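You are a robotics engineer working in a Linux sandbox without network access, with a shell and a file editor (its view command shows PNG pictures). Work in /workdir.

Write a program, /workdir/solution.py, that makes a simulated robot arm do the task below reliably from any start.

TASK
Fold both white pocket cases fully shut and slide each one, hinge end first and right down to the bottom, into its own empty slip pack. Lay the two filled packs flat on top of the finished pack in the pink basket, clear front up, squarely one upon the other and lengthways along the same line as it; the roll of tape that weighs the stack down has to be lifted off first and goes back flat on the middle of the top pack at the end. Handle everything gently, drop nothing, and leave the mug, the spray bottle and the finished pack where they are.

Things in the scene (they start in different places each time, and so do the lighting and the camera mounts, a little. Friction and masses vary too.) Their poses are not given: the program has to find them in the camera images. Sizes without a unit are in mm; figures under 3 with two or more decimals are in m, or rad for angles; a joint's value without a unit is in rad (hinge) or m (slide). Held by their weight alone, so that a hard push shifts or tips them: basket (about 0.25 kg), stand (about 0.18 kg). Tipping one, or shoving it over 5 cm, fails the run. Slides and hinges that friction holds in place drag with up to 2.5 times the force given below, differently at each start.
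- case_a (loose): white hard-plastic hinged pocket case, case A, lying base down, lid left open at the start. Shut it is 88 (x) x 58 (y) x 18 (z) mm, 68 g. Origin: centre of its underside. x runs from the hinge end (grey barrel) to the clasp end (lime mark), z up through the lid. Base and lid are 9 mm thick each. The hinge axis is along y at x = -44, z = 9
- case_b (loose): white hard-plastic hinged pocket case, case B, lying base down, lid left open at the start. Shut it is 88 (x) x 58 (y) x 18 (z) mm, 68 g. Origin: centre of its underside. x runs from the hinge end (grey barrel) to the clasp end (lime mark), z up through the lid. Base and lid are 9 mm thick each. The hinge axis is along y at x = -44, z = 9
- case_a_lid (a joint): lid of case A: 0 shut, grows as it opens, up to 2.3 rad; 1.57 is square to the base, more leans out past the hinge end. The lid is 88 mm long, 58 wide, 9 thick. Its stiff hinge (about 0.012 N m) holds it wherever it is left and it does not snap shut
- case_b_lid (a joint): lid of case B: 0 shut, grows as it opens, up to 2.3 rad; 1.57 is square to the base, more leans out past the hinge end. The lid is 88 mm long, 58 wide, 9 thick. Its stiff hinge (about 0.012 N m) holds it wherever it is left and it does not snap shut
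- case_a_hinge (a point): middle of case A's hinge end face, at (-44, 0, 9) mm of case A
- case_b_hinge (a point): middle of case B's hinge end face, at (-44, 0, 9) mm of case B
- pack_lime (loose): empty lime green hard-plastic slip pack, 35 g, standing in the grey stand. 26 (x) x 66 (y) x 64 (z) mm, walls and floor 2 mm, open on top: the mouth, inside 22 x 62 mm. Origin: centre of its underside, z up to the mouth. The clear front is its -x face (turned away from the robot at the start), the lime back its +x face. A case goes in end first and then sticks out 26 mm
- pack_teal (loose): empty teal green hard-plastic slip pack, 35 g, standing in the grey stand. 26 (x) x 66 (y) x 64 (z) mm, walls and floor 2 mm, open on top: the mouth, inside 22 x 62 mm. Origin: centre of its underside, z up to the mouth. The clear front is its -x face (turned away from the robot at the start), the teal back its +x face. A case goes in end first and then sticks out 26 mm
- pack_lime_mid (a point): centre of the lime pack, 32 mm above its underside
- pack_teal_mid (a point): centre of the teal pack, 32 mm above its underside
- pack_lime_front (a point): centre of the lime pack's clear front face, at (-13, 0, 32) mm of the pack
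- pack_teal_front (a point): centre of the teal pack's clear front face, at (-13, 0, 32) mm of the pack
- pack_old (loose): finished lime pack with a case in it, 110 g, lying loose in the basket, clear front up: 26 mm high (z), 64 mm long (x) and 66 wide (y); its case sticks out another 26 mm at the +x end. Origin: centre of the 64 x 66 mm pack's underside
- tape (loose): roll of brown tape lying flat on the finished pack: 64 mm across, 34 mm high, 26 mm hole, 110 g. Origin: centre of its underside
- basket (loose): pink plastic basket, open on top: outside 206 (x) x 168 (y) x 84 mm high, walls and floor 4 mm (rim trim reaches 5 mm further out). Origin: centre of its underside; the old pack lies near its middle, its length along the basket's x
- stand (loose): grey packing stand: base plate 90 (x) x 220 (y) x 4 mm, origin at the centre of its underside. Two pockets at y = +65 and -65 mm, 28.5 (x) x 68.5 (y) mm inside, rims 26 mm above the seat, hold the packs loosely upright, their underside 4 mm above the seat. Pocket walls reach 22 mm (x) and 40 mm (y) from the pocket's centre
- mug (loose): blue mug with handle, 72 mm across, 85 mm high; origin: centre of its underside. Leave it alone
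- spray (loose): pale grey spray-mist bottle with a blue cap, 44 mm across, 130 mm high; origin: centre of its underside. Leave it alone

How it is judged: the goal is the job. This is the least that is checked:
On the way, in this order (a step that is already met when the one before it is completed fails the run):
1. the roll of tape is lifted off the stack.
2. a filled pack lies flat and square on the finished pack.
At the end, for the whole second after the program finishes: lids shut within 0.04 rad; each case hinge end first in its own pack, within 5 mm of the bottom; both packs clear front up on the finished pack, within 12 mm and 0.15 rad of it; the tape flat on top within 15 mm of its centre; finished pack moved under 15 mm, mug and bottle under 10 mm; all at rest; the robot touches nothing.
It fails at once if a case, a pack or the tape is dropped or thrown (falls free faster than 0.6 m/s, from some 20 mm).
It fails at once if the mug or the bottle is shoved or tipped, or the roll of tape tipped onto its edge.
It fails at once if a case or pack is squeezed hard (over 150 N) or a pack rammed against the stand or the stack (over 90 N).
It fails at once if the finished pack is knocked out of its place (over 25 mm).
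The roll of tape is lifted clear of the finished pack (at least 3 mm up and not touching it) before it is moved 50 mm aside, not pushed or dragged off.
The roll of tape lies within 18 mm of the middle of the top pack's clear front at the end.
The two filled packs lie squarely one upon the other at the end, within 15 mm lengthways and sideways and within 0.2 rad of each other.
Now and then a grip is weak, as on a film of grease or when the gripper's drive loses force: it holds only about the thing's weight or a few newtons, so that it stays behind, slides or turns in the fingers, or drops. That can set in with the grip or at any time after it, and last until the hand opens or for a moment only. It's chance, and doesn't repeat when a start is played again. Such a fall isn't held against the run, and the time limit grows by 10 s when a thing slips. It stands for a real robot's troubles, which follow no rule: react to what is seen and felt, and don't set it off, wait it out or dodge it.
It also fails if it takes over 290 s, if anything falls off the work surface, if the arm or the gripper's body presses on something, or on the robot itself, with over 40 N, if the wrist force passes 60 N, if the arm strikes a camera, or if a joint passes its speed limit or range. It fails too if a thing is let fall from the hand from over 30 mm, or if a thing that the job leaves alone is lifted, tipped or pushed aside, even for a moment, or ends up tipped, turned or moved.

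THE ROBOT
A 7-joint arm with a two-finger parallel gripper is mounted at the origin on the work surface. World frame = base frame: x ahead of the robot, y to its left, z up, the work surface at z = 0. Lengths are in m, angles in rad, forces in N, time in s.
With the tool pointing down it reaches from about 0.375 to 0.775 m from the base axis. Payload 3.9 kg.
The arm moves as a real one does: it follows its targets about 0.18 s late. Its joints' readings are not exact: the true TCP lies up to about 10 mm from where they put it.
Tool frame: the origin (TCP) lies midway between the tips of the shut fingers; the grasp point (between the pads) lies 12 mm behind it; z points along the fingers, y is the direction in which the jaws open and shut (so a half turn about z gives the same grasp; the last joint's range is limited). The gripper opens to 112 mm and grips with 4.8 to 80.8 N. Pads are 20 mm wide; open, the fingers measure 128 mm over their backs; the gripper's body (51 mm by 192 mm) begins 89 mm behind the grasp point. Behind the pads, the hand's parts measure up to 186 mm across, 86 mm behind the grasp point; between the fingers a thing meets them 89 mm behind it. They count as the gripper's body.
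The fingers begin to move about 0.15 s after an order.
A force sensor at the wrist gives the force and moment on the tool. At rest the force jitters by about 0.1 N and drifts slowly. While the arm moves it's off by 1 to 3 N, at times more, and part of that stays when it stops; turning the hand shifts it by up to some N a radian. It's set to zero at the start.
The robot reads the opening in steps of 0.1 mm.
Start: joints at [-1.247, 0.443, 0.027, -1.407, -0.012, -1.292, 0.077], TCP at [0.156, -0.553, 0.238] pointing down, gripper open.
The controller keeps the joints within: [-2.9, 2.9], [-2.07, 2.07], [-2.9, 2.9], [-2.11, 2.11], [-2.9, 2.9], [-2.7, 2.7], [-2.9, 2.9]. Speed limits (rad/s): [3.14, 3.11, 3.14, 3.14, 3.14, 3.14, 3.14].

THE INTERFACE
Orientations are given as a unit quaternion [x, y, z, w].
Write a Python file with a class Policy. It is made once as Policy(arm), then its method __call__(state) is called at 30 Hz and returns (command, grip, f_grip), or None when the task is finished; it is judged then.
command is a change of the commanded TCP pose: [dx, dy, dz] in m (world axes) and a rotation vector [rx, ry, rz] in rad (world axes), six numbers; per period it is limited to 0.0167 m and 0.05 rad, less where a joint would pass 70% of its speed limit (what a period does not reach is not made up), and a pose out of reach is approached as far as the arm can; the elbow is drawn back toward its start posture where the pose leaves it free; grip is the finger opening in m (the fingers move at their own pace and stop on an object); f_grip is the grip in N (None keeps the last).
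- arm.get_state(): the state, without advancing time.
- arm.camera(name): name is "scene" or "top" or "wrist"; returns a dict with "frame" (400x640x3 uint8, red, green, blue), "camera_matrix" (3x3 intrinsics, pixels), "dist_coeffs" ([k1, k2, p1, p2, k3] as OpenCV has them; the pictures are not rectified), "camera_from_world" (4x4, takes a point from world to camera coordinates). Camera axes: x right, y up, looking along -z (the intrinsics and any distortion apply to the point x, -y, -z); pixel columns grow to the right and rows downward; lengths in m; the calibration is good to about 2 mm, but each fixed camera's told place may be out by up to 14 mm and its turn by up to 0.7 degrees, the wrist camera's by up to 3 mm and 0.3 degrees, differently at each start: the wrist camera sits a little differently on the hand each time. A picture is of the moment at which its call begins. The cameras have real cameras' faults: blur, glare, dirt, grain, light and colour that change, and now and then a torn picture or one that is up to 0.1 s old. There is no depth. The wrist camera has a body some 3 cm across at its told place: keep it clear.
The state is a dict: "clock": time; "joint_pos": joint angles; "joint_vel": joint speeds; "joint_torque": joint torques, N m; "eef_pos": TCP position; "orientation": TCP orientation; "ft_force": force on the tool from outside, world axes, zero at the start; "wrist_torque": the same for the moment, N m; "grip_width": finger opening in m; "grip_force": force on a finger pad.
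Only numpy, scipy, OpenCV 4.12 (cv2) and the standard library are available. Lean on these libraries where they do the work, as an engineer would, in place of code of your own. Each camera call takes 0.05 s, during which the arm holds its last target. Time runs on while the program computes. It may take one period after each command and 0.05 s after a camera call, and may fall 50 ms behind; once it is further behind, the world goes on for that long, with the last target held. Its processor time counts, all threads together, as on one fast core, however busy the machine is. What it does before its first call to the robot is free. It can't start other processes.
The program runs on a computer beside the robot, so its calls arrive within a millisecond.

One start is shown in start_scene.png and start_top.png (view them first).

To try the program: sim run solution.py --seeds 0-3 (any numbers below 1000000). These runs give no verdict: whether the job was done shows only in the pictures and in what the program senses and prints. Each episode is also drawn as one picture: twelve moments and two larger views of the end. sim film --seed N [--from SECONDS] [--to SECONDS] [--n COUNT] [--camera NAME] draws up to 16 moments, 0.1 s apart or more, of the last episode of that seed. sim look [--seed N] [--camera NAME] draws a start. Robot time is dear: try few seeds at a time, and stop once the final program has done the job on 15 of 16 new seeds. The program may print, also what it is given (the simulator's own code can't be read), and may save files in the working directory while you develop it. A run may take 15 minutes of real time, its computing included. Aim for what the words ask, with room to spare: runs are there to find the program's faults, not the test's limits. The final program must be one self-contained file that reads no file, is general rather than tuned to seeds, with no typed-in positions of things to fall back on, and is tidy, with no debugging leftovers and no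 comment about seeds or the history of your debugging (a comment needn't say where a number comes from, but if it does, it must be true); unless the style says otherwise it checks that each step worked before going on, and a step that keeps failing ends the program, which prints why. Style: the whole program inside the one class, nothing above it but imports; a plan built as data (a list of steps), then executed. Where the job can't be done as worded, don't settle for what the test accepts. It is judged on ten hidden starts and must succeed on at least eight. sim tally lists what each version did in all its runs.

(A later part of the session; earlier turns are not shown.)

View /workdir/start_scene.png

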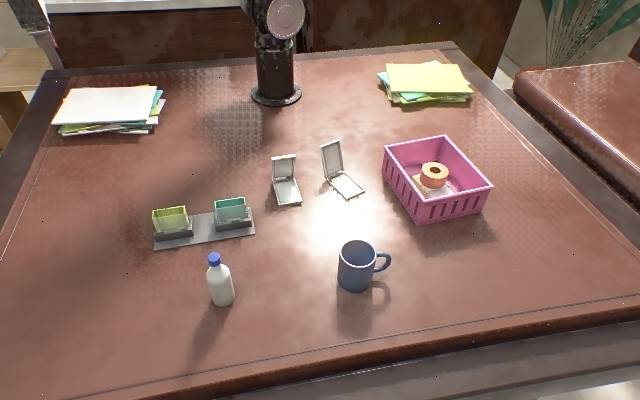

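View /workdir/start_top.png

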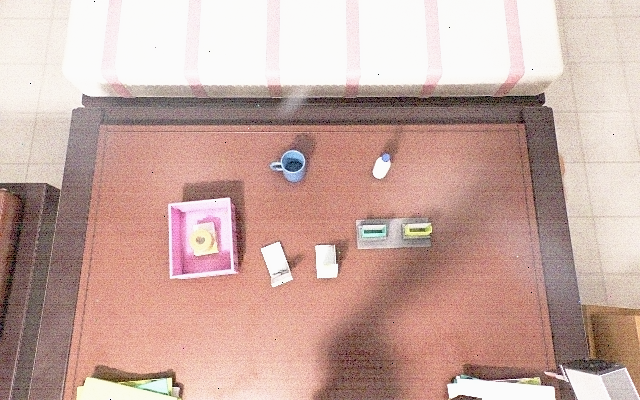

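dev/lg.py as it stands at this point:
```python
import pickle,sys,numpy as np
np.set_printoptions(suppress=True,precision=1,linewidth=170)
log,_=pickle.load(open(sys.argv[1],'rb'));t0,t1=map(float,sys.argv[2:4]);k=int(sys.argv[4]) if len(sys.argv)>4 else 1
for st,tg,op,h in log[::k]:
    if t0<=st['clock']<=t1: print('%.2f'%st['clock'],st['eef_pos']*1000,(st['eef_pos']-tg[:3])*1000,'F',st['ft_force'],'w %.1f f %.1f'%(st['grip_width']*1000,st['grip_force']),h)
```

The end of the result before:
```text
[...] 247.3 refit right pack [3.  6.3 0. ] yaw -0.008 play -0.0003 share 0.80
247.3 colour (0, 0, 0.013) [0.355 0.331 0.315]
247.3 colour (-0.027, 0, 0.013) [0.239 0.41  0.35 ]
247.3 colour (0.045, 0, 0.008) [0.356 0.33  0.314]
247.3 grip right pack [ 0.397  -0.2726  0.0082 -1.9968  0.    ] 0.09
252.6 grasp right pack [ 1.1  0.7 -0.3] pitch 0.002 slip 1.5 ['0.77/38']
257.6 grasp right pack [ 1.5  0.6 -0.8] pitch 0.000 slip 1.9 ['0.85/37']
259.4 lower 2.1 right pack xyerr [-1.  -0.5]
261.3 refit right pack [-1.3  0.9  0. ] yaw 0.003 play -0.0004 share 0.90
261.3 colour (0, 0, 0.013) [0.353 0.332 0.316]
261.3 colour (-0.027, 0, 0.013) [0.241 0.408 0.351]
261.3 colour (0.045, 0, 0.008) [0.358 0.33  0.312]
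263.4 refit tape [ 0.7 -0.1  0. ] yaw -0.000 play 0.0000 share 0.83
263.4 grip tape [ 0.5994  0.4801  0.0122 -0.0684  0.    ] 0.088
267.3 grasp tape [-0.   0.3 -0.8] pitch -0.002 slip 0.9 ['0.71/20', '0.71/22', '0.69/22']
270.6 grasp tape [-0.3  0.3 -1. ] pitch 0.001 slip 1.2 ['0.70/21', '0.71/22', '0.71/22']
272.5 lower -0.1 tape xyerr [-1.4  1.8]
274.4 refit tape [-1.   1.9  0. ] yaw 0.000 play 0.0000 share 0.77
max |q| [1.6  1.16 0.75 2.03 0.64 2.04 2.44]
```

```bash
cd /workdir && python dev/lg.py data/run_223644914.pkl 76.3 79 2; echo; grep -v colour data/run_223644945.txt | cut -c1-200
```

View /workdir/pics/film_25_7.png

```text
76.31 [ 400.9 -268.3   21.5] [ 1.2 -0.4  7.3] F [ 0.5 -0.5 -0.7] w 57.9 f 20.0 case A
76.38 [ 401.4 -268.5   20.5] [ 1.7 -0.6  7.3] F [ 0.4 -0.3 -0.5] w 57.9 f 20.0 case A
76.44 [ 401.2 -268.5   18.6] [ 1.5 -0.5  6.2] F [ 0.5 -0.6 -0.6] w 57.9 f 20.0 case A
76.51 [ 400.6 -268.2   16.4] [ 0.9 -0.3  4.7] F [ 0.4 -0.  -1.1] w 57.9 f 20.0 case A
76.58 [ 400.  -268.    14.3] [ 0.3 -0.1  3.1] F [ 0.4  0.1 -0.6] w 57.9 f 20.0 case A
76.64 [ 399.5 -267.8   12.5] [-0.2  0.1  1.8] F [ 0.4  0.1 -0.6] w 57.9 f 20.0 case A
76.71 [ 399.2 -267.7   11.2] [-0.5  0.2  0.9] F [ 0.6 -0.5 -0.9] w 57.9 f 20.0 case A
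76.78 [ 399.  -267.7   10.2] [-0.7  0.3  0.3] F [ 0.7 -0.2 -0.9] w 57.9 f 20.0 case A
76.84 [ 398.9 -267.6    9.5] [-0.8  0.3  0. ] F [ 0.5  0.  -0.8] w 57.9 f 20.0 case A
76.91 [ 399.  -267.7    9. ] [-0.7  0.3 -0.1] F [ 0.4 -0.1 -0.6] w 57.9 f 20.0 case A
76.97 [ 399.  -267.7    8.7] [-0.6  0.2 -0.1] F [ 0.6  0.  -0.8] w 57.9 f 20.0 case A
77.04 [ 399.1 -267.7    8.4] [-0.6  0.2  0. ] F [ 0.6 -0.1 -0.7] w 57.9 f 20.0 case A
77.11 [ 399.2 -267.7    8.1] [-0.5  0.2  0.2] F [ 0.5 -0.1 -0.9] w 57.9 f 20.0 case A
77.17 [ 399.3 -267.8    7.8] [-0.4  0.1  0.3] F [ 0.5 -0.1 -0.9] w 57.9 f 20.0 case A
77.24 [ 399.4 -267.8    7.5] [-0.3  0.1  0.4] F [ 0.5 -0.2 -0.9] w 57.9 f 20.0 case A
77.31 [ 399.5 -267.8    7.3] [-0.2  0.1  0.6] F [ 0.5 -0.2 -0.7] w 57.9 f 20.0 case A
77.38 [ 399.5 -267.8    7. ] [-0.2  0.1  0.7] F [ 0.3 -0.2 -0.8] w 57.9 f 20.0 case A
77.44 [ 399.5 -267.8    6.7] [-0.2  0.1  0.8] F [ 0.4 -0.1 -0.7] w 57.9 f 20.0 case A
77.51 [ 399.6 -267.9    6.3] [-0.1  0.   0.8] F [ 0.6 -0.1 -0.9] w 57.9 f 20.0 case A
77.58 [ 399.6 -267.9    6. ] [-0.1  0.   0.9] F [ 0.6  0.1 -0.7] w 57.9 f 20.0 case A
77.64 [ 399.6 -267.9    5.7] [-0.1  0.  -1. ] F [-0.4  1.3  6.5] w 57.9 f 21.9 case A
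77.71 [ 399.6 -267.9    5.7] [-0.1  0.  -1.1] F [-2.7  4.8 19. ] w 57.9 f 24.9 case A
77.78 [ 399.6 -267.9    5.6] [-0.1  0.  -1.1] F [-4.7  7.4 27.6] w 57.9 f 28.7 None
77.84 [ 399.6 -267.9    5.6] [ 1.4 -2.  -7.6] F [-6.3  9.6 34.3] w 57.9 f 31.8 None
77.91 [ 399.6 -267.9    5.6] [ 1.4 -2.  -7.6] F [-4.   7.7 30.2] w 57.9 f 30.7 None
77.97 [ 398.5 -267.4    5.8] [ 0.3 -1.5 -7.4] F [-2.8  2.5  5.6] w 60.5 f 2.7 None
78.04 [ 397.6 -267.2    6.6] [-0.6 -1.3 -6.6] F [ 0.3 -0.2 -0.2] w 67.5 f 0.0 None
78.11 [ 397.2 -266.8    8.1] [-1.  -0.9 -5.1] F [ 0.2 -0.2  0.1] w 74.7 f 0.0 None
78.17 [ 397.2 -266.4    9.8] [-1.  -0.5 -3.4] F [0.4 0.2 0.1] w 77.1 f 0.0 None
78.24 [ 397.3 -266.4   11.3] [-0.9 -0.5 -2. ] F [ 0.4 -0.2  0.1] w 77.8 f 0.0 None
78.31 [ 397.5 -266.3   12.4] [-0.7 -0.4 -0.8] F [0.3 0.  0.2] w 77.9 f 0.0 None
78.38 [ 397.7 -266.2   13.3] [0.1 0.  0.4] F [ 0.2 -0.1  0.2] w 77.9 f 0.0 None
78.44 [ 397.9 -266.1   13.9] [0.3 0.2 1. ] F [ 0.3 -0.   0.1] w 77.9 f 0.0 None
78.51 [ 397.7 -265.8   14.2] [0.1 0.5 1.3] F [ 0.3 -0.1 -0. ] w 78.5 f 0.0 None
78.58 [ 397.5 -265.6   14.4] [-0.2  0.7  1.5] F [ 0.2 -0.  -0.1] w 83.9 f 0.0 None
78.64 [ 397.3 -265.4   14.5] [-0.4  0.9  1.6] F [ 0.3 -0.2 -0.1] w 91.5 f 0.0 None
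78.71 [ 397.1 -265.3   14.4] [-0.5  1.   1.5] F [ 0.3 -0.1  0. ] w 98.7 f 0.0 None
78.78 [ 397.  -265.3   14.2] [-0.6  1.   1. ] F [ 0.5 -0.2 -0.2] w 101.2 f 0.0 None
78.84 [ 397.3 -265.6   14.1] [-0.4  0.7 -0.7] F [ 0.4 -0.1 -0. ] w 101.7 f 0.0 None
78.91 [ 397.5 -265.8   14. ] [-0.1  0.5 -4.7] F [ 0.5 -0.3 -0.2] w 101.9 f 0.0 None
78.97 [ 397.6 -266.1   14.3] [  0.    0.2 -10.3] F [ 0.3 -0.2 -0.5] w 101.9 f 0.0 None

13.1 refit tape [-1.5 -1.1  0. ] yaw -0.000 play 0.0000 share 0.76
13.1 grip tape [ 0.5685  0.3174  0.0416 -0.0733  0.    ] 0.088
16.9 grasp tape [-0.3 -0.  -0.1] pitch -0.009 slip 0.6 ['0.69/24', '0.72/25', '0.72/25']
19.8 grasp tape [-0.1  0.1 -0.2] pitch -0.009 slip 0.6 ['0.74/33']
22.6 lower 1.3 tape xyerr [ 0.2 -0. ]
24.5 refit tape [-0.2  0.3  0. ] yaw -0.000 play 0.0000 share 0.84
27.1 refit finished pack [ 0.2 -0.3  0. ] yaw -0.002 play -0.0007 share 0.75
30.1 refit case A [0.6 0.3 0. ] yaw 0.013 play 1.4549 share 0.81
38.0 refit case A [ 1.1 -0.9  0. ] yaw -0.001 play 0.6896 share 0.83
41.1 lower 0.4 None xyerr [-0.4 -0.5]
42.6 refit case A [-1.5 -0.2  0. ] yaw 0.011 play 0.0000 share 0.80
42.6 grip case A [ 0.5349 -0.0458  0.008  -0.1937  0.    ] 0.082
46.2 grasp case A [ 0.2  0.1 -0.5] pitch -0.007 slip 0.8 ['0.85/43']
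49.7 grasp case A [ 0.   0.2 -0.9] pitch -0.001 slip 1.0 ['0.86/39']
51.2 lower 0.6 case A xyerr [-0.7 -0. ]
56.3 refit case A [-4.4 -6.3 -2.4] yaw -0.002 play 0.0000 share 0.89
58.2 lower -1.0 None xyerr [0.3 0.2]
59.9 grasp case A [-0.   0.5 -0.1] pitch -0.008 slip 0.6 ['0.87/53']
65.5 grasp case A [ 0.1  0.2 -0.4] pitch -0.007 slip 0.8 ['0.76/47']
65.5 pack [1.4 0.8 1.5] ['0.70', '0.74']
67.0 grasp case A [ 0.1  0.2 -0.5] pitch -0.009 slip 0.9 ['0.77/46']
67.0 pack [0.1 0.  0. ] ['0.70', '0.81']
69.3 lower None case A xyerr [-0.1 -0.4]
72.1 lower 0.6 case A xyerr [-0.1 -0.1]
73.1 inspect True ['0.71/42/-0.0004']
76.4 refit case B [ 0.1 -1.1  0. ] yaw 0.013 play 1.3258 share 0.77
84.0 refit case B [ 1.3 -1.4  0. ] yaw -0.003 play 0.7460 share 0.83
87.3 lower -0.4 None xyerr [-0.7 -1.1]
88.8 refit case B [-1.1 -0.7  0. ] yaw 0.009 play 0.0000 share 0.79
88.8 grip case B [0.4879 0.0993 0.0076 0.3353 0.    ] 0.082
92.5 grasp case B [ 0.2  0.2 -0.1] pitch -0.005 slip 0.4 ['0.88/44']
95.9 grasp case B [-0.2  0.1 -0.3] pitch 0.002 slip 0.5 ['0.86/43']
97.5 lower 0.4 case B xyerr [-0.7  0.1]
102.8 refit case B [-4.7 -6.1 -2.3] yaw -0.006 play 0.0000 share 0.90
104.8 lower -0.8 None xyerr [ 0.1 -0. ]
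106.4 grasp case B [-0.2  0.4 -0. ] pitch -0.008 slip 0.7 ['0.86/54']
111.2 grasp case B [-10.4   0.3   2.6] pitch -0.227 slip 20.9 ['0.47/18', '0.60/26', '0.74/46']
114.4 grasp case B [-10.6   0.4   2.5] pitch -0.226 slip 21.0 ['0.81/48']
118.4 lower -1.6 case B xyerr [ 0.  -0.4]
126.6 refit case B [4.2 7.  0. ] yaw 0.002 play 0.0000 share 0.75
131.3 refit case B [-4.6 -7.9 -0.4] yaw -0.003 play 0.0000 share 0.90
133.1 lower -0.7 None xyerr [ 0.3 -0. ]
134.8 grasp case B [ 0.   0.5 -0.4] pitch -0.006 slip 0.7 ['0.86/53']
139.5 grasp case B [ 0.1  0.3 -0.7] pitch -0.008 slip 1.1 ['0.78/48']
139.5 pack [-1.6  0.9  0.2] ['0.66', '0.81']
140.8 grasp case B [ 0.1  0.3 -0.8] pitch -0.009 slip 1.2 ['0.79/48']
140.8 pack [ 1.4 -0.1 -0.1] ['0.71', '0.78']
143.8 lower -0.2 case B xyerr [1. 0.]
145.6 grasp case B [ 0.5  0.3 -1.2] pitch 0.002 slip 1.4 ['0.76/46']
145.6 pack [-0.4  0.3  0.1] ['0.74', '0.84']
149.2 lower None case B xyerr [-0.2 -0.3]
152.0 lower -0.2 case B xyerr [-0.1  0.1]
152.9 inspect True ['0.69/41/-0.0007']
152.9 grip left pack [ 0.5404 -0.2027  0.0404 -0.0125  0.4363] 0.09
156.7 grasp left pack [2.6 0.3 1.1] pitch -0.107 slip 8.6 ['0.51/11', '0.65/21', '0.59/30']
162.3 grip left pack [ 0.5401 -0.2011  0.0401 -0.0121  0.4363] 0.09
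171.3 grasp left pack [ 0.2  0.2 -1.1] pitch 0.016 slip 1.6 ['0.77/35']
174.8 grasp left pack [ 0.7  0.4 -0.4] pitch 0.009 slip 1.2 ['0.76/31']
177.6 lower -1.5 left pack xyerr [0.4 0.1]
183.1 refit left pack [4.4 7.4 0. ] yaw -0.004 play -0.0004 share 0.77
183.1 grip left pack [ 0.3984 -0.2715  0.0076 -1.9929  0.    ] 0.09
188.4 grasp left pack [ 1.8  0.5 -0.7] pitch -0.001 slip 2.1 ['0.68/31', '0.69/33', '0.76/38']
193.6 grasp left pack [ 2.   0.4 -0.7] pitch -0.007 slip 2.4 ['0.84/40']
196.0 lower 1.4 left pack xyerr [0.8 0.4]
197.9 refit left pack [-1.5  0.9  0. ] yaw 0.003 play 0.0018 share 0.71
201.7 inspect True ['0.65/40/0.0012']
201.7 grip right pack [ 0.5407 -0.3321  0.0404  0.0013  0.4363] 0.09
206.1 grasp right pack [-1.   0.4 -0.5] pitch 0.014 slip 1.8 ['0.81/38']
220.8 refit right pack [ 1.4 -0.4  0. ] yaw 0.001 play -0.0000 share 0.87
220.8 grip right pack [ 0.3999 -0.2756  0.0076 -2.0124  0.    ] 0.09
226.0 grasp right pack [ 1.5 -0.4  5.6] pitch -0.109 slip 12.1 ['0.41/10', '0.60/27', '0.66/32']
226.4 grasp right pack [ 1.5 -0.4  5.7] pitch -0.109 slip 12.2 ['0.62/29', '0.60/30', '0.71/35']
227.5 lower 3.4 right pack xyerr [-1.1 -0.3]
231.7 refit right pack [-1.3  1.7  0. ] yaw 0.017 play 0.0005 share 0.81
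231.7 grip right pack [ 0.3987 -0.2739  0.0076 -1.9952  0.    ] 0.09
236.9 grasp right pack [ 1.3  0.  -0.4] pitch -0.001 slip 1.4 ['0.81/46']
241.9 grasp right pack [ 1.6  0.2 -0.2] pitch -0.007 slip 1.8 ['0.73/36']
243.7 lower 2.2 right pack xyerr [-1.  -0.6]
245.6 refit right pack [-0.7  0.5  0. ] yaw 0.004 play 0.0016 share 0.65
247.7 refit tape [-0.  -0.1  0. ] yaw -0.000 play 0.0000 share 0.85
247.7 grip tape [ 0.5598  0.5001  0.0116 -0.0733  0.    ] 0.088
251.6 grasp tape [ 0.1  0.1 -0.8] pitch -0.004 slip 1.0 ['0.80/40']
254.6 grasp tape [ 0.1 -0.  -1.1] pitch -0.012 slip 1.4 ['0.63/21', '0.74/24', '0.70/23']
256.4 lower 0.1 tape xyerr [-0.3  0. ]
258.4 refit tape [-0.2  0.3  0. ] yaw -0.000 play 0.0000 share 0.71
max |q| [1.6  1.08 0.75 2.03 0.65 1.89 2.44]
```

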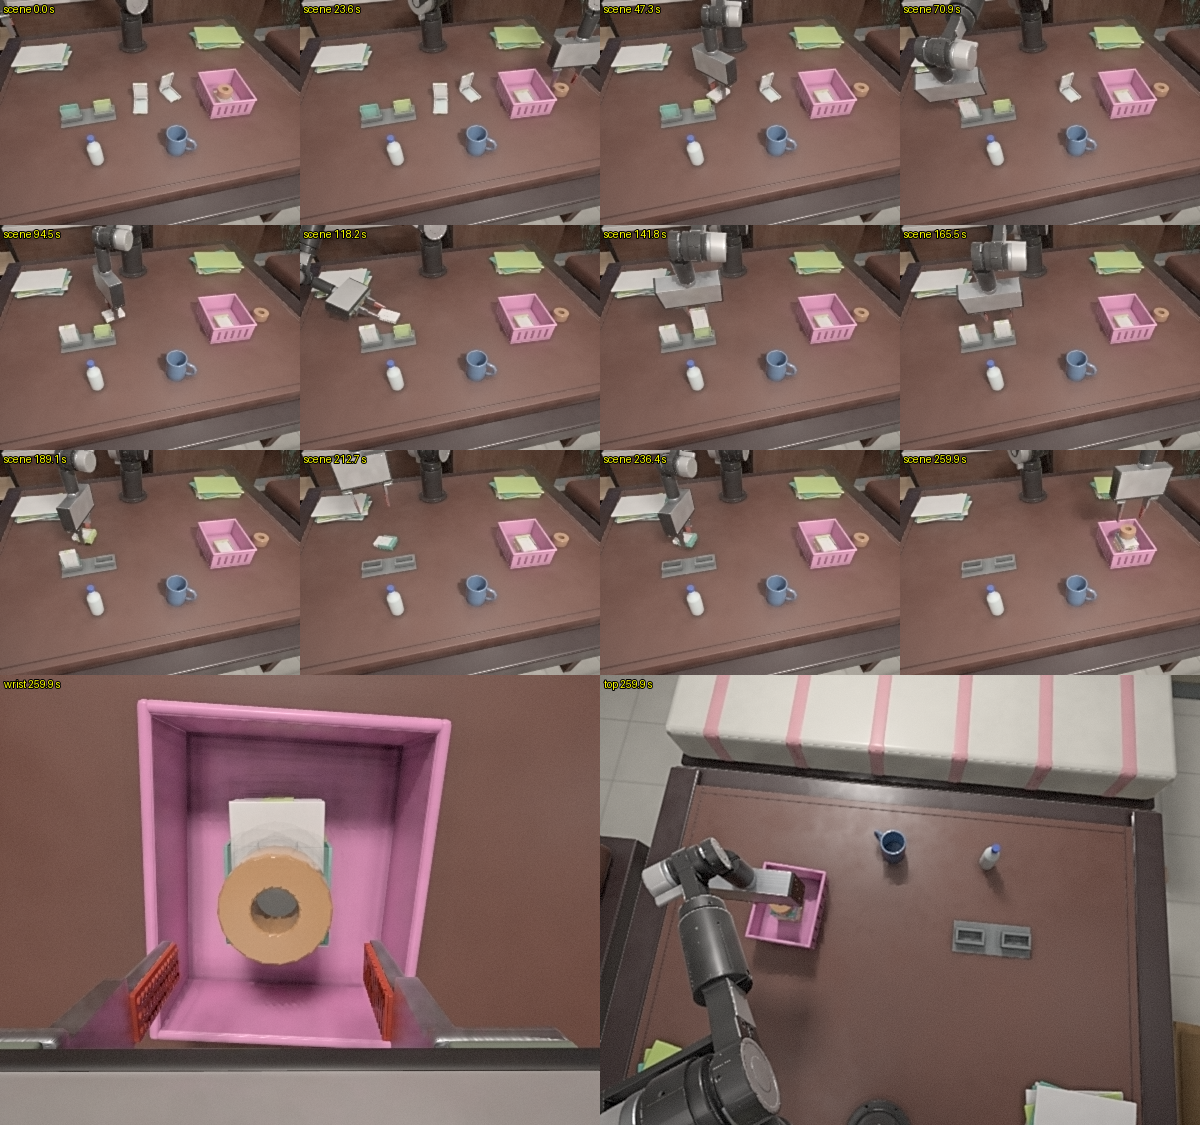

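```bash
cd /workdir && python dev/lg.py data/run_223644945.pkl 105 111.5 6; echo;  python dev/lg.py data/run_223644945.pkl 223.5 226.5 4; echo; python dev/lg.py data/run_223644914.pkl 218.5 222.5 4
```

View /workdir/pics/film_24_6.png

```bash
cd /workdir && grep -v colour data/run_223644911.txt | cut -c1-160; grep faults= dev/f_*.py; cat dev/ed.py
```

```text
105.02 [ 383.  -296.    13.3] [-0.4  1.7 -0.5] F [-1.  -0.7 -0.1] w 78.3 f 0.2 None
105.22 [ 383.2 -297.8   14.9] [-0.3 -0.1  1. ] F [-1.  -0.4 -1.1] w 57.8 f 20.0 None
105.42 [ 383.5 -298.6   15.5] [ 0.1 -0.9 -3.4] F [-1.3 -0.6 -1.6] w 57.8 f 20.0 case B
105.62 [ 384.1 -299.5   21.1] [  0.6  -1.8 -12.6] F [-1.7 -0.4 -1.8] w 57.8 f 20.0 case B
105.82 [ 384.4 -300.3   34.4] [ 0.9 -2.6 -4.4] F [-0.9 -0.7 -0.9] w 57.8 f 20.0 case B
106.02 [ 383.7 -299.1   39.5] [ 0.2 -1.4  0.6] F [-1.1 -0.5 -1.4] w 57.8 f 20.0 case B
106.22 [ 383.3 -297.7   39.4] [-0.2 -0.   0.6] F [-1.1 -0.7 -1.4] w 57.8 f 20.0 case B
106.57 [ 383.1 -297.2   39.3] [-0.4  0.5 -2.8] F [-1.1 -0.8 -1.1] w 57.8 f 20.0 case B
106.77 [ 383.3 -297.5   43.5] [ -0.1   0.3 -18.2] F [-1.2 -1.1 -1.6] w 57.8 f 20.0 case B
106.97 [ 383.5 -297.8   63.1] [  0.   -0.1 -28.2] F [-1.  -1.  -1.4] w 57.8 f 20.0 case B
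107.17 [ 383.7 -298.    92. ] [  0.2  -0.3 -29.4] F [-0.1 -1.  -0.5] w 57.8 f 20.0 case B
107.37 [ 383.7 -297.7  121.5] [  0.2  -0.  -29.7] F [-1.1  0.2 -1. ] w 57.8 f 20.0 case B
107.57 [ 382.6 -296.7  150.6] [ -0.8   1.1 -23.5] F [-1.3 -1.1 -1.4] w 57.8 f 20.0 case B
107.77 [ 382.9 -297.4  172.8] [-0.6  0.3 -6.8] F [-0.9 -0.9 -0.4] w 57.8 f 20.0 case B
107.97 [ 383.4 -298.1  179.7] [-0.6 -0.5  0.2] F [-1.3 -0.4 -1.3] w 57.8 f 20.0 case B
108.17 [ 384.2 -299.5  182.2] [-7.2 -4.7  2.6] F [-1.2 -1.3 -0.7] w 57.8 f 20.0 case B
108.37 [ 391.6 -297.7  180.6] [-15.6  -9.    1. ] F [-1.4 -1.  -1.5] w 57.8 f 20.0 case B
108.57 [ 406.8 -291.7  181.2] [-17.1 -10.2   1.6] F [-1.5 -1.3 -2.1] w 57.8 f 20.0 case B
108.77 [ 424.9 -284.   182.4] [-15.7 -10.5   2.8] F [-0.9 -0.2 -0.5] w 57.8 f 20.0 case B
108.97 [ 440.8 -275.7  182. ] [-16.4 -10.9   2.4] F [-0.5 -0.4 -0.6] w 57.8 f 20.0 case B
109.17 [ 456.2 -266.6  181.8] [-17.4 -11.2   2.3] F [-1.8 -1.3 -0.2] w 57.8 f 20.0 case B
109.37 [ 469.3 -254.4  181. ] [-20.5  -9.3   1.5] F [-1.3  0.1 -1.4] w 57.8 f 20.0 case B
109.57 [ 488.3 -245.1  185.3] [-17.6 -11.    5.7] F [-2.2 -0.1 -1.1] w 57.8 f 20.0 case B
109.77 [ 505.  -233.6  185.4] [-16.7 -11.3   5.8] F [-1.3 -0.4 -1.2] w 57.8 f 20.0 case B
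109.97 [ 521.5 -222.1  185.5] [-15.2 -11.7   6. ] F [-0.2  0.9 -1.6] w 57.8 f 20.0 case B
110.17 [ 535.  -213.9  185.3] [ -9.5 -10.    5.7] F [ 0.5  0.2 -1.1] w 57.8 f 20.0 case B
110.37 [ 542.9 -207.1  183.3] [-2.4 -3.9  3.7] F [-0.1  0.3 -1. ] w 57.8 f 20.0 case B
110.57 [ 544.4 -205.7  183.2] [-0.8 -2.4  3.7] F [-0.9  0.2 -0.6] w 57.8 f 20.0 case B
110.77 [ 545.4 -203.7  180.9] [ 0.2 -0.4  1.3] F [-0.5 -0.1 -0.9] w 57.8 f 20.0 case B
110.97 [ 545.5 -202.9  179.4] [ 0.3  0.4 -0.2] F [-0.4  0.3 -0.9] w 57.8 f 20.0 case B
111.39 [ 545.5 -202.8  179. ] [ 1.9  1.8 -0.6] F [-0.4  0.1 -0.8] w 57.8 f 20.0 case B

223.57 [ 399.9 -275.6   24. ] [-0.   0.   4.5] F [ 0.3 -0.9  0. ] w 90.0 f 0.0 None
223.70 [ 399.9 -275.6   20.7] [-0.  -0.   4.6] F [-0.1 -0.7  0.1] w 90.0 f 0.0 None
223.83 [ 399.9 -275.6   17.4] [-0.  -0.   4.6] F [-0.3 -0.8 -0.3] w 90.0 f 0.0 None
223.97 [ 399.9 -275.6   14.1] [-0.  -0.1  4.2] F [ 0.3 -0.3 -0.1] w 90.0 f 0.0 None
224.10 [ 399.8 -275.6   10.9] [-0.1 -0.1  2.9] F [ 0.1 -0.3  0. ] w 90.0 f 0.0 None
224.23 [ 399.8 -275.6    8.5] [-0.1 -0.   1. ] F [ 0.1 -0.3 -0.1] w 90.0 f 0.0 None
224.37 [ 399.9 -275.5    7.5] [-0.   0.1 -0.1] F [ 0.  -0.3  0.1] w 90.0 f 0.0 None
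224.50 [ 400.  -275.4    7.2] [ 0.1  0.1 -0.3] F [ 0.1 -0.4  0.1] w 90.0 f 0.0 None
224.63 [ 400.  -275.3    7.2] [ 0.1  0.2 -0.4] F [ 0.1 -0.2  0.1] w 90.0 f 0.0 None
224.77 [ 399.9 -275.5    7.1] [-0.   0.  -0.4] F [ 0.  -0.4  0.1] w 84.0 f 0.0 None
224.90 [ 399.8 -275.6    7.1] [-0.1 -0.  -0.5] F [-0.1 -0.4  0.1] w 68.3 f 0.0 None
225.03 [ 399.9 -275.6    7.1] [-0.1 -0.  -1.2] F [-0.8  0.7  3.8] w 66.0 f 20.0 right pack
225.17 [ 399.9 -275.7    7. ] [-0.  -0.1 -9.3] F [-0.   0.1  0.2] w 66.0 f 6.8 right pack
225.30 [ 398.  -274.7    9.2] [ -1.9   0.9 -15.4] F [ 0.4 -0.3 -1.1] w 66.0 f 6.1 right pack
225.43 [ 396.9 -273.6   17.8] [-3.   2.  -7.8] F [-0.9 -0.6 -0.2] w 66.0 f 6.1 right pack
225.57 [ 399.3 -274.9   24.1] [-0.6  0.7 -1.5] F [-0.5 -0.3 -0.9] w 65.8 f 20.0 right pack
225.70 [ 400.1 -275.4   25.8] [0.2 0.2 0.3] F [ 0.1 -0.5 -1.3] w 65.8 f 20.0 right pack
225.83 [ 400.4 -275.7   26.4] [ 0.5 -0.1  0.8] F [ 0.  -0.2 -1.4] w 65.8 f 20.0 right pack
226.22 [ 400.6 -276.    26.8] [ 0.7 -0.4  1.2] F [ 0.1 -0.4 -1.2] w 65.8 f 20.0 right pack

218.60 [ 545.  -325.2   85.7] [-0.4  0.2 13.8] F [ 0.1 -0.5 -0. ] w 90.0 f 0.0 None
218.73 [ 544.8 -325.2   76.5] [-0.6  0.1 13.9] F [ 0.5 -1.   0. ] w 90.0 f 0.0 None
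218.87 [ 544.7 -325.3   67.3] [-0.7  0.1 14. ] F [-0.1 -0.9 -0.1] w 90.0 f 0.0 None
219.00 [ 544.6 -325.3   58.1] [-0.8  0.1 12.7] F [-0.1 -0.3  0.8] w 90.0 f 0.0 None
219.13 [ 544.5 -325.2   49.5] [-0.9  0.1  7.5] F [ 0.6 -0.8 -0.5] w 90.0 f 0.0 None
219.27 [ 544.4 -325.2   43.9] [-1.   0.2  2.3] F [ 0.2 -0.9 -0. ] w 90.0 f 0.0 None
219.40 [ 544.6 -325.3   41.9] [-0.8  0.1  0.3] F [ 0.1 -0.5  0.2] w 90.0 f 0.0 None
219.53 [ 544.5 -325.2   41.3] [-0.9  0.2 -0.3] F [ 0.3 -0.7 -0.1] w 90.0 f 0.0 None
219.67 [ 544.4 -325.    40.9] [-1.   0.3 -0.8] F [ 0.5 -0.4  0.2] w 90.0 f 0.0 None
219.80 [ 544.2 -324.9   40.5] [-1.2  0.4 -1.2] F [ 0.2 -0.6  0.2] w 80.4 f 0.0 None
219.93 [ 545.3 -325.3   40.7] [-0.1  0.1 -1. ] F [ 0.7 -1.1 -0.9] w 66.0 f 20.0 None
220.07 [ 546.4 -325.6   41. ] [ 1.  -0.3 -1.5] F [-0.1 -0.6 -1. ] w 66.0 f 20.0 right pack
220.20 [ 546.3 -325.7   41.6] [ 0.9 -0.4 -7.6] F [ 0.4 -0.6  0.1] w 66.0 f 1.4 right pack
220.33 [ 544.7 -325.5   43.1] [ -0.7  -0.1 -16. ] F [ 0.  -1.5 -0.2] w 66.1 f 1.2 right pack
220.47 [ 544.  -324.9   50.4] [ -1.4   0.5 -18.7] F [-0.1 -0.5 -0.5] w 66.1 f 1.2 right pack
220.60 [ 544.7 -325.    62.5] [ -0.7   0.4 -13.3] F [0.6 0.5 0.3] w 66.0 f 1.2 right pack
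220.73 [ 545.  -325.2   72.3] [-0.3  0.1 -4.4] F [ 0.2 -0.   0.6] w 66.0 f 1.2 right pack
220.87 [ 545.  -325.3   76.2] [-0.4  0.  -0.4] F [ 0.3 -0.3  0.3] w 65.1 f 1.1 right pack
221.00 [ 544.8 -325.4   77.2] [-0.6 -0.   0.6] F [ 0.1 -0.2  2. ] w 61.6 f 1.2 None
221.13 [ 544.9 -325.5   77.5] [-0.5 -0.1  0.9] F [-0.  -0.1  1.9] w 60.9 f 1.2 None
221.27 [ 545.1 -325.8   77.7] [-0.3 -0.4  1.1] F [ 0.2 -0.8  2.3] w 59.7 f 1.3 None
221.40 [ 545.2 -325.8   77.8] [-0.2 -0.5  1.2] F [ 0.2 -0.6  2.2] w 59.6 f 1.3 None
221.53 [ 545.4 -325.5   77.8] [0.1 0.1 0. ] F [ 0.4 -1.2  2.3] w 59.6 f 1.2 None
221.67 [ 545.8 -324.9   77.7] [ 0.5  0.7 -0.1] F [ 0.2 -0.6  0.4] w 61.5 f 0.1 None
221.80 [ 546.1 -324.8   77.8] [ 0.8  0.8 -0. ] F [ 0.2 -0.7  0.1] w 74.5 f 0.0 None
221.93 [ 546.1 -324.8   77.8] [ 0.8  0.8 -0.3] F [ 0.1 -0.7  0.2] w 83.0 f 0.0 None
222.07 [ 546.1 -324.8   77.8] [ 0.8  0.8 -7. ] F [ 0.1 -0.8  0.2] w 83.5 f 0.0 None
222.20 [ 545.2 -324.6   79.1] [ -0.1   1.  -18.6] F [ 0.1 -0.4 -0. ] w 83.5 f 0.0 None
222.33 [ 544.1 -324.4   86.1] [ -1.3   1.2 -25. ] F [ 0.5 -1.  -0.3] w 83.5 f 0.0 None
222.47 [ 544.6 -324.9  100.7] [ -0.7   0.7 -23.1] F [ 0.3 -1.4 -0.3] w 83.5 f 0.0 None
```

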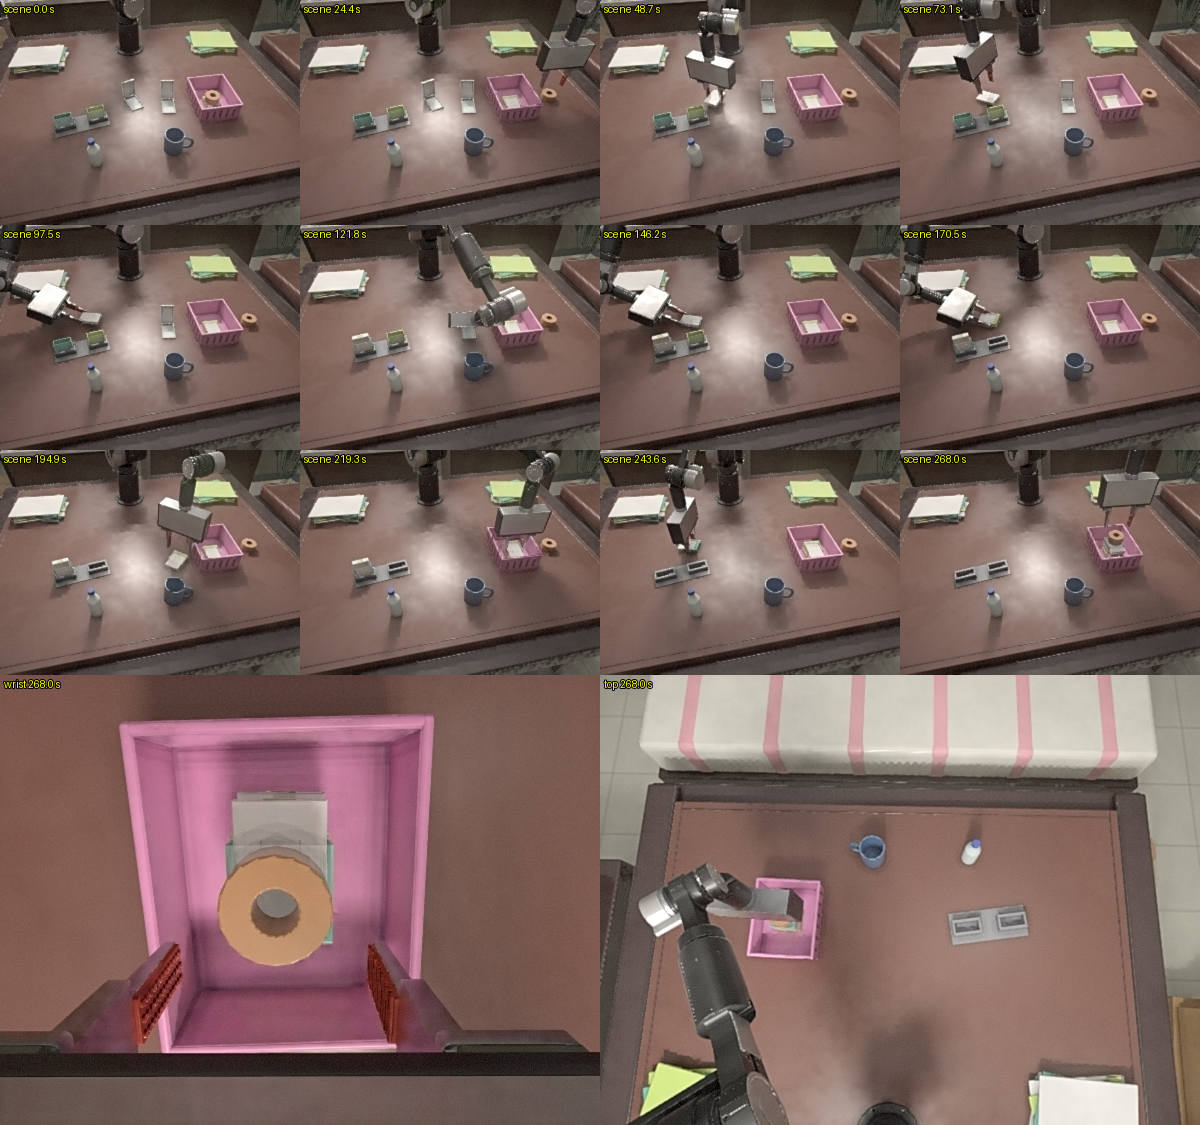

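```text
13.3 refit tape [-1.5 -2.1  0. ] yaw 0.000 play 0.0000 share 0.77
13.3 grip tape [ 0.5719  0.2918  0.041  -0.0387  0.    ] 0.088
17.3 grasp tape [-0.2 -0.  -0.3] pitch 0.002 slip 0.5 ['0.49/6', '0.60/10', '0.61/10']
20.2 grasp tape [-0.3  0.2 -0.8] pitch 0.009 slip 1.2 ['0.68/15', '0.71/18', '0.71/18']
23.0 lower 1.9 tape xyerr [-1.  1.]
25.0 refit tape [-1.3  1.4  0. ] yaw 0.000 play 0.0000 share 0.82
27.5 refit finished pack [-0.7 -0.9  0. ] yaw 0.002 play 0.0000 share 0.63
30.6 refit case A [ 0.8 -0.6  0. ] yaw 0.007 play 1.6176 share 0.84
38.9 refit case A [ 2.3 -0.1  0. ] yaw 0.004 play 0.7348 share 0.86
42.0 lower 0.5 None xyerr [-0.4  0.5]
43.5 refit case A [-0.1 -0.7  0. ] yaw -0.007 play 0.0000 share 0.77
43.5 grip case A [ 0.4987 -0.0477  0.0075  0.2853  0.    ] 0.082
47.3 grasp case A [-0.   0.1 -0.2] pitch 0.006 slip 0.5 ['0.87/32']
50.7 grasp case A [ 0.4  0.4 -1. ] pitch 0.004 slip 1.3 ['0.82/26']
52.2 lower 1.0 case A xyerr [-0.9 -0. ]
57.2 refit case A [-4.1 -5.6 -2.1] yaw 0.000 play 0.0000 share 0.86
58.9 lower -0.6 None xyerr [0.2 0.4]
60.6 grasp case A [-0.1  0.4 -0.1] pitch -0.002 slip 0.5 ['0.85/38']
68.3 grip case A [ 0.4224 -0.2488  0.0083  0.9982  0.    ] 0.082
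77.8 grasp case A [-2.1 -0.1 -5. ] pitch -0.044 slip 7.4 ['0.45/7', '0.61/17', '0.58/15']
79.3 grasp case A [-1.8  0.1 -5. ] pitch -0.047 slip 7.5 ['0.71/23', '0.75/24', '0.71/23']
81.3 lower 0.8 case A xyerr [-0.7  0.2]
87.2 lower -0.4 None xyerr [-0. -0.]
89.1 refit case A [-0.7  1.6  0. ] yaw 0.003 play 0.0000 share 0.68
94.0 refit case A [-3.7 -7.8 -1.5] yaw 0.003 play 0.0000 share 0.75
96.4 lower -0.6 None xyerr [0. 0.]
98.0 grasp case A [0.2 0.5 0.9] pitch -0.009 slip 1.3 ['0.88/38']
103.6 grasp case A [0.5 0.7 0.7] pitch -0.008 slip 1.3 ['0.78/24']
103.6 pack [0.2 0.9 1.8] ['0.57', '0.84']
105.9 grasp case A [0.4 0.6 0.8] pitch -0.015 slip 1.3 ['0.83/31']
105.9 pack [ 0.2 -0.   0.5] ['0.66', '0.79']
109.2 lower None case A xyerr [-0.2  0. ]
111.9 lower 0.9 case A xyerr [-0.2 -0.1]
112.8 inspect True ['0.82/39/-0.0018']
116.1 refit case B [ 2.9 -0.6  0. ] yaw 0.010 play 1.8981 share 0.74
124.3 refit case B [ 0.1 -0.2  0. ] yaw -0.015 play 0.9617 share 0.82
128.0 lower 0.6 None xyerr [ 0.7 -0.8]
129.4 refit case B [-1.2 -0.3  0. ] yaw 0.005 play 0.0000 share 0.78
129.4 grip case B [ 0.5484  0.1015  0.0082 -0.1537  0.    ] 0.082
132.9 grasp case B [ 0.3  0.2 -0.6] pitch 0.005 slip 0.9 ['0.86/29']
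136.5 grasp case B [ 0.7  0.5 -1.3] pitch 0.002 slip 1.7 ['0.79/26']
138.2 lower -0.1 case B xyerr [-0.4 -0. ]
143.4 refit case B [-3.4 -5.7 -2.4] yaw -0.001 play 0.0000 share 0.87
145.3 lower -1.2 None xyerr [0.2 0.2]
147.0 grasp case B [-2.9 -0.   1. ] pitch -0.056 slip 5.6 ['0.71/28', '0.87/44']
151.7 grasp case B [-2.5  0.2  0.7] pitch -0.059 slip 5.2 ['0.85/35']
151.7 pack [-0.7  0.5 -1.8] ['0.72', '0.88']
152.9 grasp case B [-2.6  0.3  0.5] pitch -0.066 slip 5.7 ['0.80/32']
152.9 pack [-0.2 -0.  -0. ] ['0.68', '0.78']
156.5 lower None case B xyerr [-0.2 -0.1]
159.1 lower 1.1 case B xyerr [0.2 0.8]
160.9 inspect True ['0.70/27/0.0014']
160.9 grip left pack [ 0.5594 -0.2123  0.0393  0.125   0.4363] 0.09
165.1 grasp left pack [ 0.1  0.1 -0.6] pitch 0.003 slip 0.7 ['0.74/23']
168.7 grasp left pack [ 1.  -0.  -1.9] pitch 0.026 slip 3.0 ['0.75/22']
171.6 lower -2.4 left pack xyerr [0.6 0.1]
177.5 refit left pack [4.8 6.7 0. ] yaw -0.029 play 0.0004 share 0.54
177.5 grip left pack [ 0.4196 -0.2397  0.0082 -1.9383  0.    ] 0.09
181.4 grasp left pack [ 1.   0.3 -0.5] pitch -0.004 slip 1.3 ['0.53/13', '0.49/15', '0.49/15']
194.6 refit left pack [2.7 1.5 0. ] yaw -0.008 play 0.0030 share 0.68
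194.6 grip left pack [ 0.5847  0.1312  0.0082 -0.7769  0.    ] 0.09
199.9 grasp left pack [0.5 1.  0.1] pitch -0.001 slip 1.2 ['0.54/13', '0.55/16', '0.55/13']
202.8 grasp left pack [0.6 1.1 0.1] pitch -0.003 slip 1.3 ['0.46/9', '0.54/12', '0.46/15']
205.0 lower -1.5 left pack xyerr [-0.1 -0.1]
207.1 refit left pack [ 0.6 -0.2  0. ] yaw 0.013 play 0.0027 share 0.68
207.1 grip left pack [ 0.4157 -0.2467  0.0082 -1.8963  0.    ] 0.09
212.3 grasp left pack [ 1.   0.3 -0.7] pitch -0.005 slip 1.4 ['0.56/18', '0.66/27', '0.66/27']
217.2 grasp left pack [ 0.8  0.4 -0.8] pitch -0.001 slip 1.2 ['0.64/19', '0.59/18', '0.57/18']
219.2 lower 2.5 left pack xyerr [-0.6 -0.4]
221.1 refit left pack [-0.1  1.1  0. ] yaw -0.014 play 0.0028 share 0.71
225.0 inspect True ['0.79/33/-0.0017']
225.0 grip right pack [ 0.5737 -0.342   0.0408  0.1333  0.4363] 0.09
229.1 grasp right pack [ 1.   0.2 -1. ] pitch 0.022 slip 2.2 ['0.75/19']
232.6 grasp right pack [ 2.5  0.1 -1.6] pitch 0.038 slip 4.2 ['0.85/28']
235.6 lower -3.4 right pack xyerr [0.2 0.1]
241.0 refit right pack [3.5 7.4 0. ] yaw -0.006 play -0.0000 share 0.67
241.0 grip right pack [ 0.4185 -0.239   0.0082 -1.9145  0.    ] 0.09
244.7 grasp right pack [ 1.3  0.4 -0.1] pitch -0.006 slip 1.5 ['0.67/21', '0.65/21', '0.65/21']
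249.5 grasp right pack [1.  0.3 0.1] pitch -0.004 slip 1.2 ['0.71/23', '0.72/24', '0.72/24']
251.3 lower 3.1 right pack xyerr [-0.4 -0.1]
253.2 refit right pack [-2.3  0.4  0. ] yaw -0.001 play 0.0004 share 0.81
255.3 refit tape [ 0.4 -0.1  0. ] yaw 0.000 play 0.0000 share 0.81
255.3 grip tape [ 0.5591  0.4812  0.0122 -0.0387  0.    ] 0.088
259.3 grasp tape [ 0.   0.2 -0.2] pitch 0.003 slip 0.4 ['0.66/12', '0.67/13', '0.67/13']
262.5 grasp tape [-0.5 -0.  -0.4] pitch 0.013 slip 1.1 ['0.57/7', '0.59/10', '0.58/10']
264.5 lower -0.3 tape xyerr [-1.1  1.5]
266.4 refit tape [-0.1  1.7  0. ] yaw -0.000 play 0.0000 share 0.75
max |q| [1.53 1.17 0.75 2.04 0.64 2.14 2.44]
dev/f_a.py:    faults=[['tape',False,0,0.4,8,.003],['case',False,0,3.0,8,.003],['case',True,1,0.5,8,.003]]
dev/f_b.py:    faults=[['case',True,0,2.8,8,.003],['filled pack',False,0,4.2,8,.003]]
dev/f_c.py:    faults=[['filled pack',True,0,0.0,25,.001],['filled pack',True,2,3.4,8,.003]]
s=open('/workdir/solution.py').read()
def rep(a,b):
    global s
    assert s.count(a)>=1,a
    s=s.replace(a,b)
def between(a,b,new):
    global s
    i=s.index(a);j=s.index(b,i+1);s=s[:i]+new+s[j:]
def save(): open('/workdir/solution.py','w').write(s)
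```

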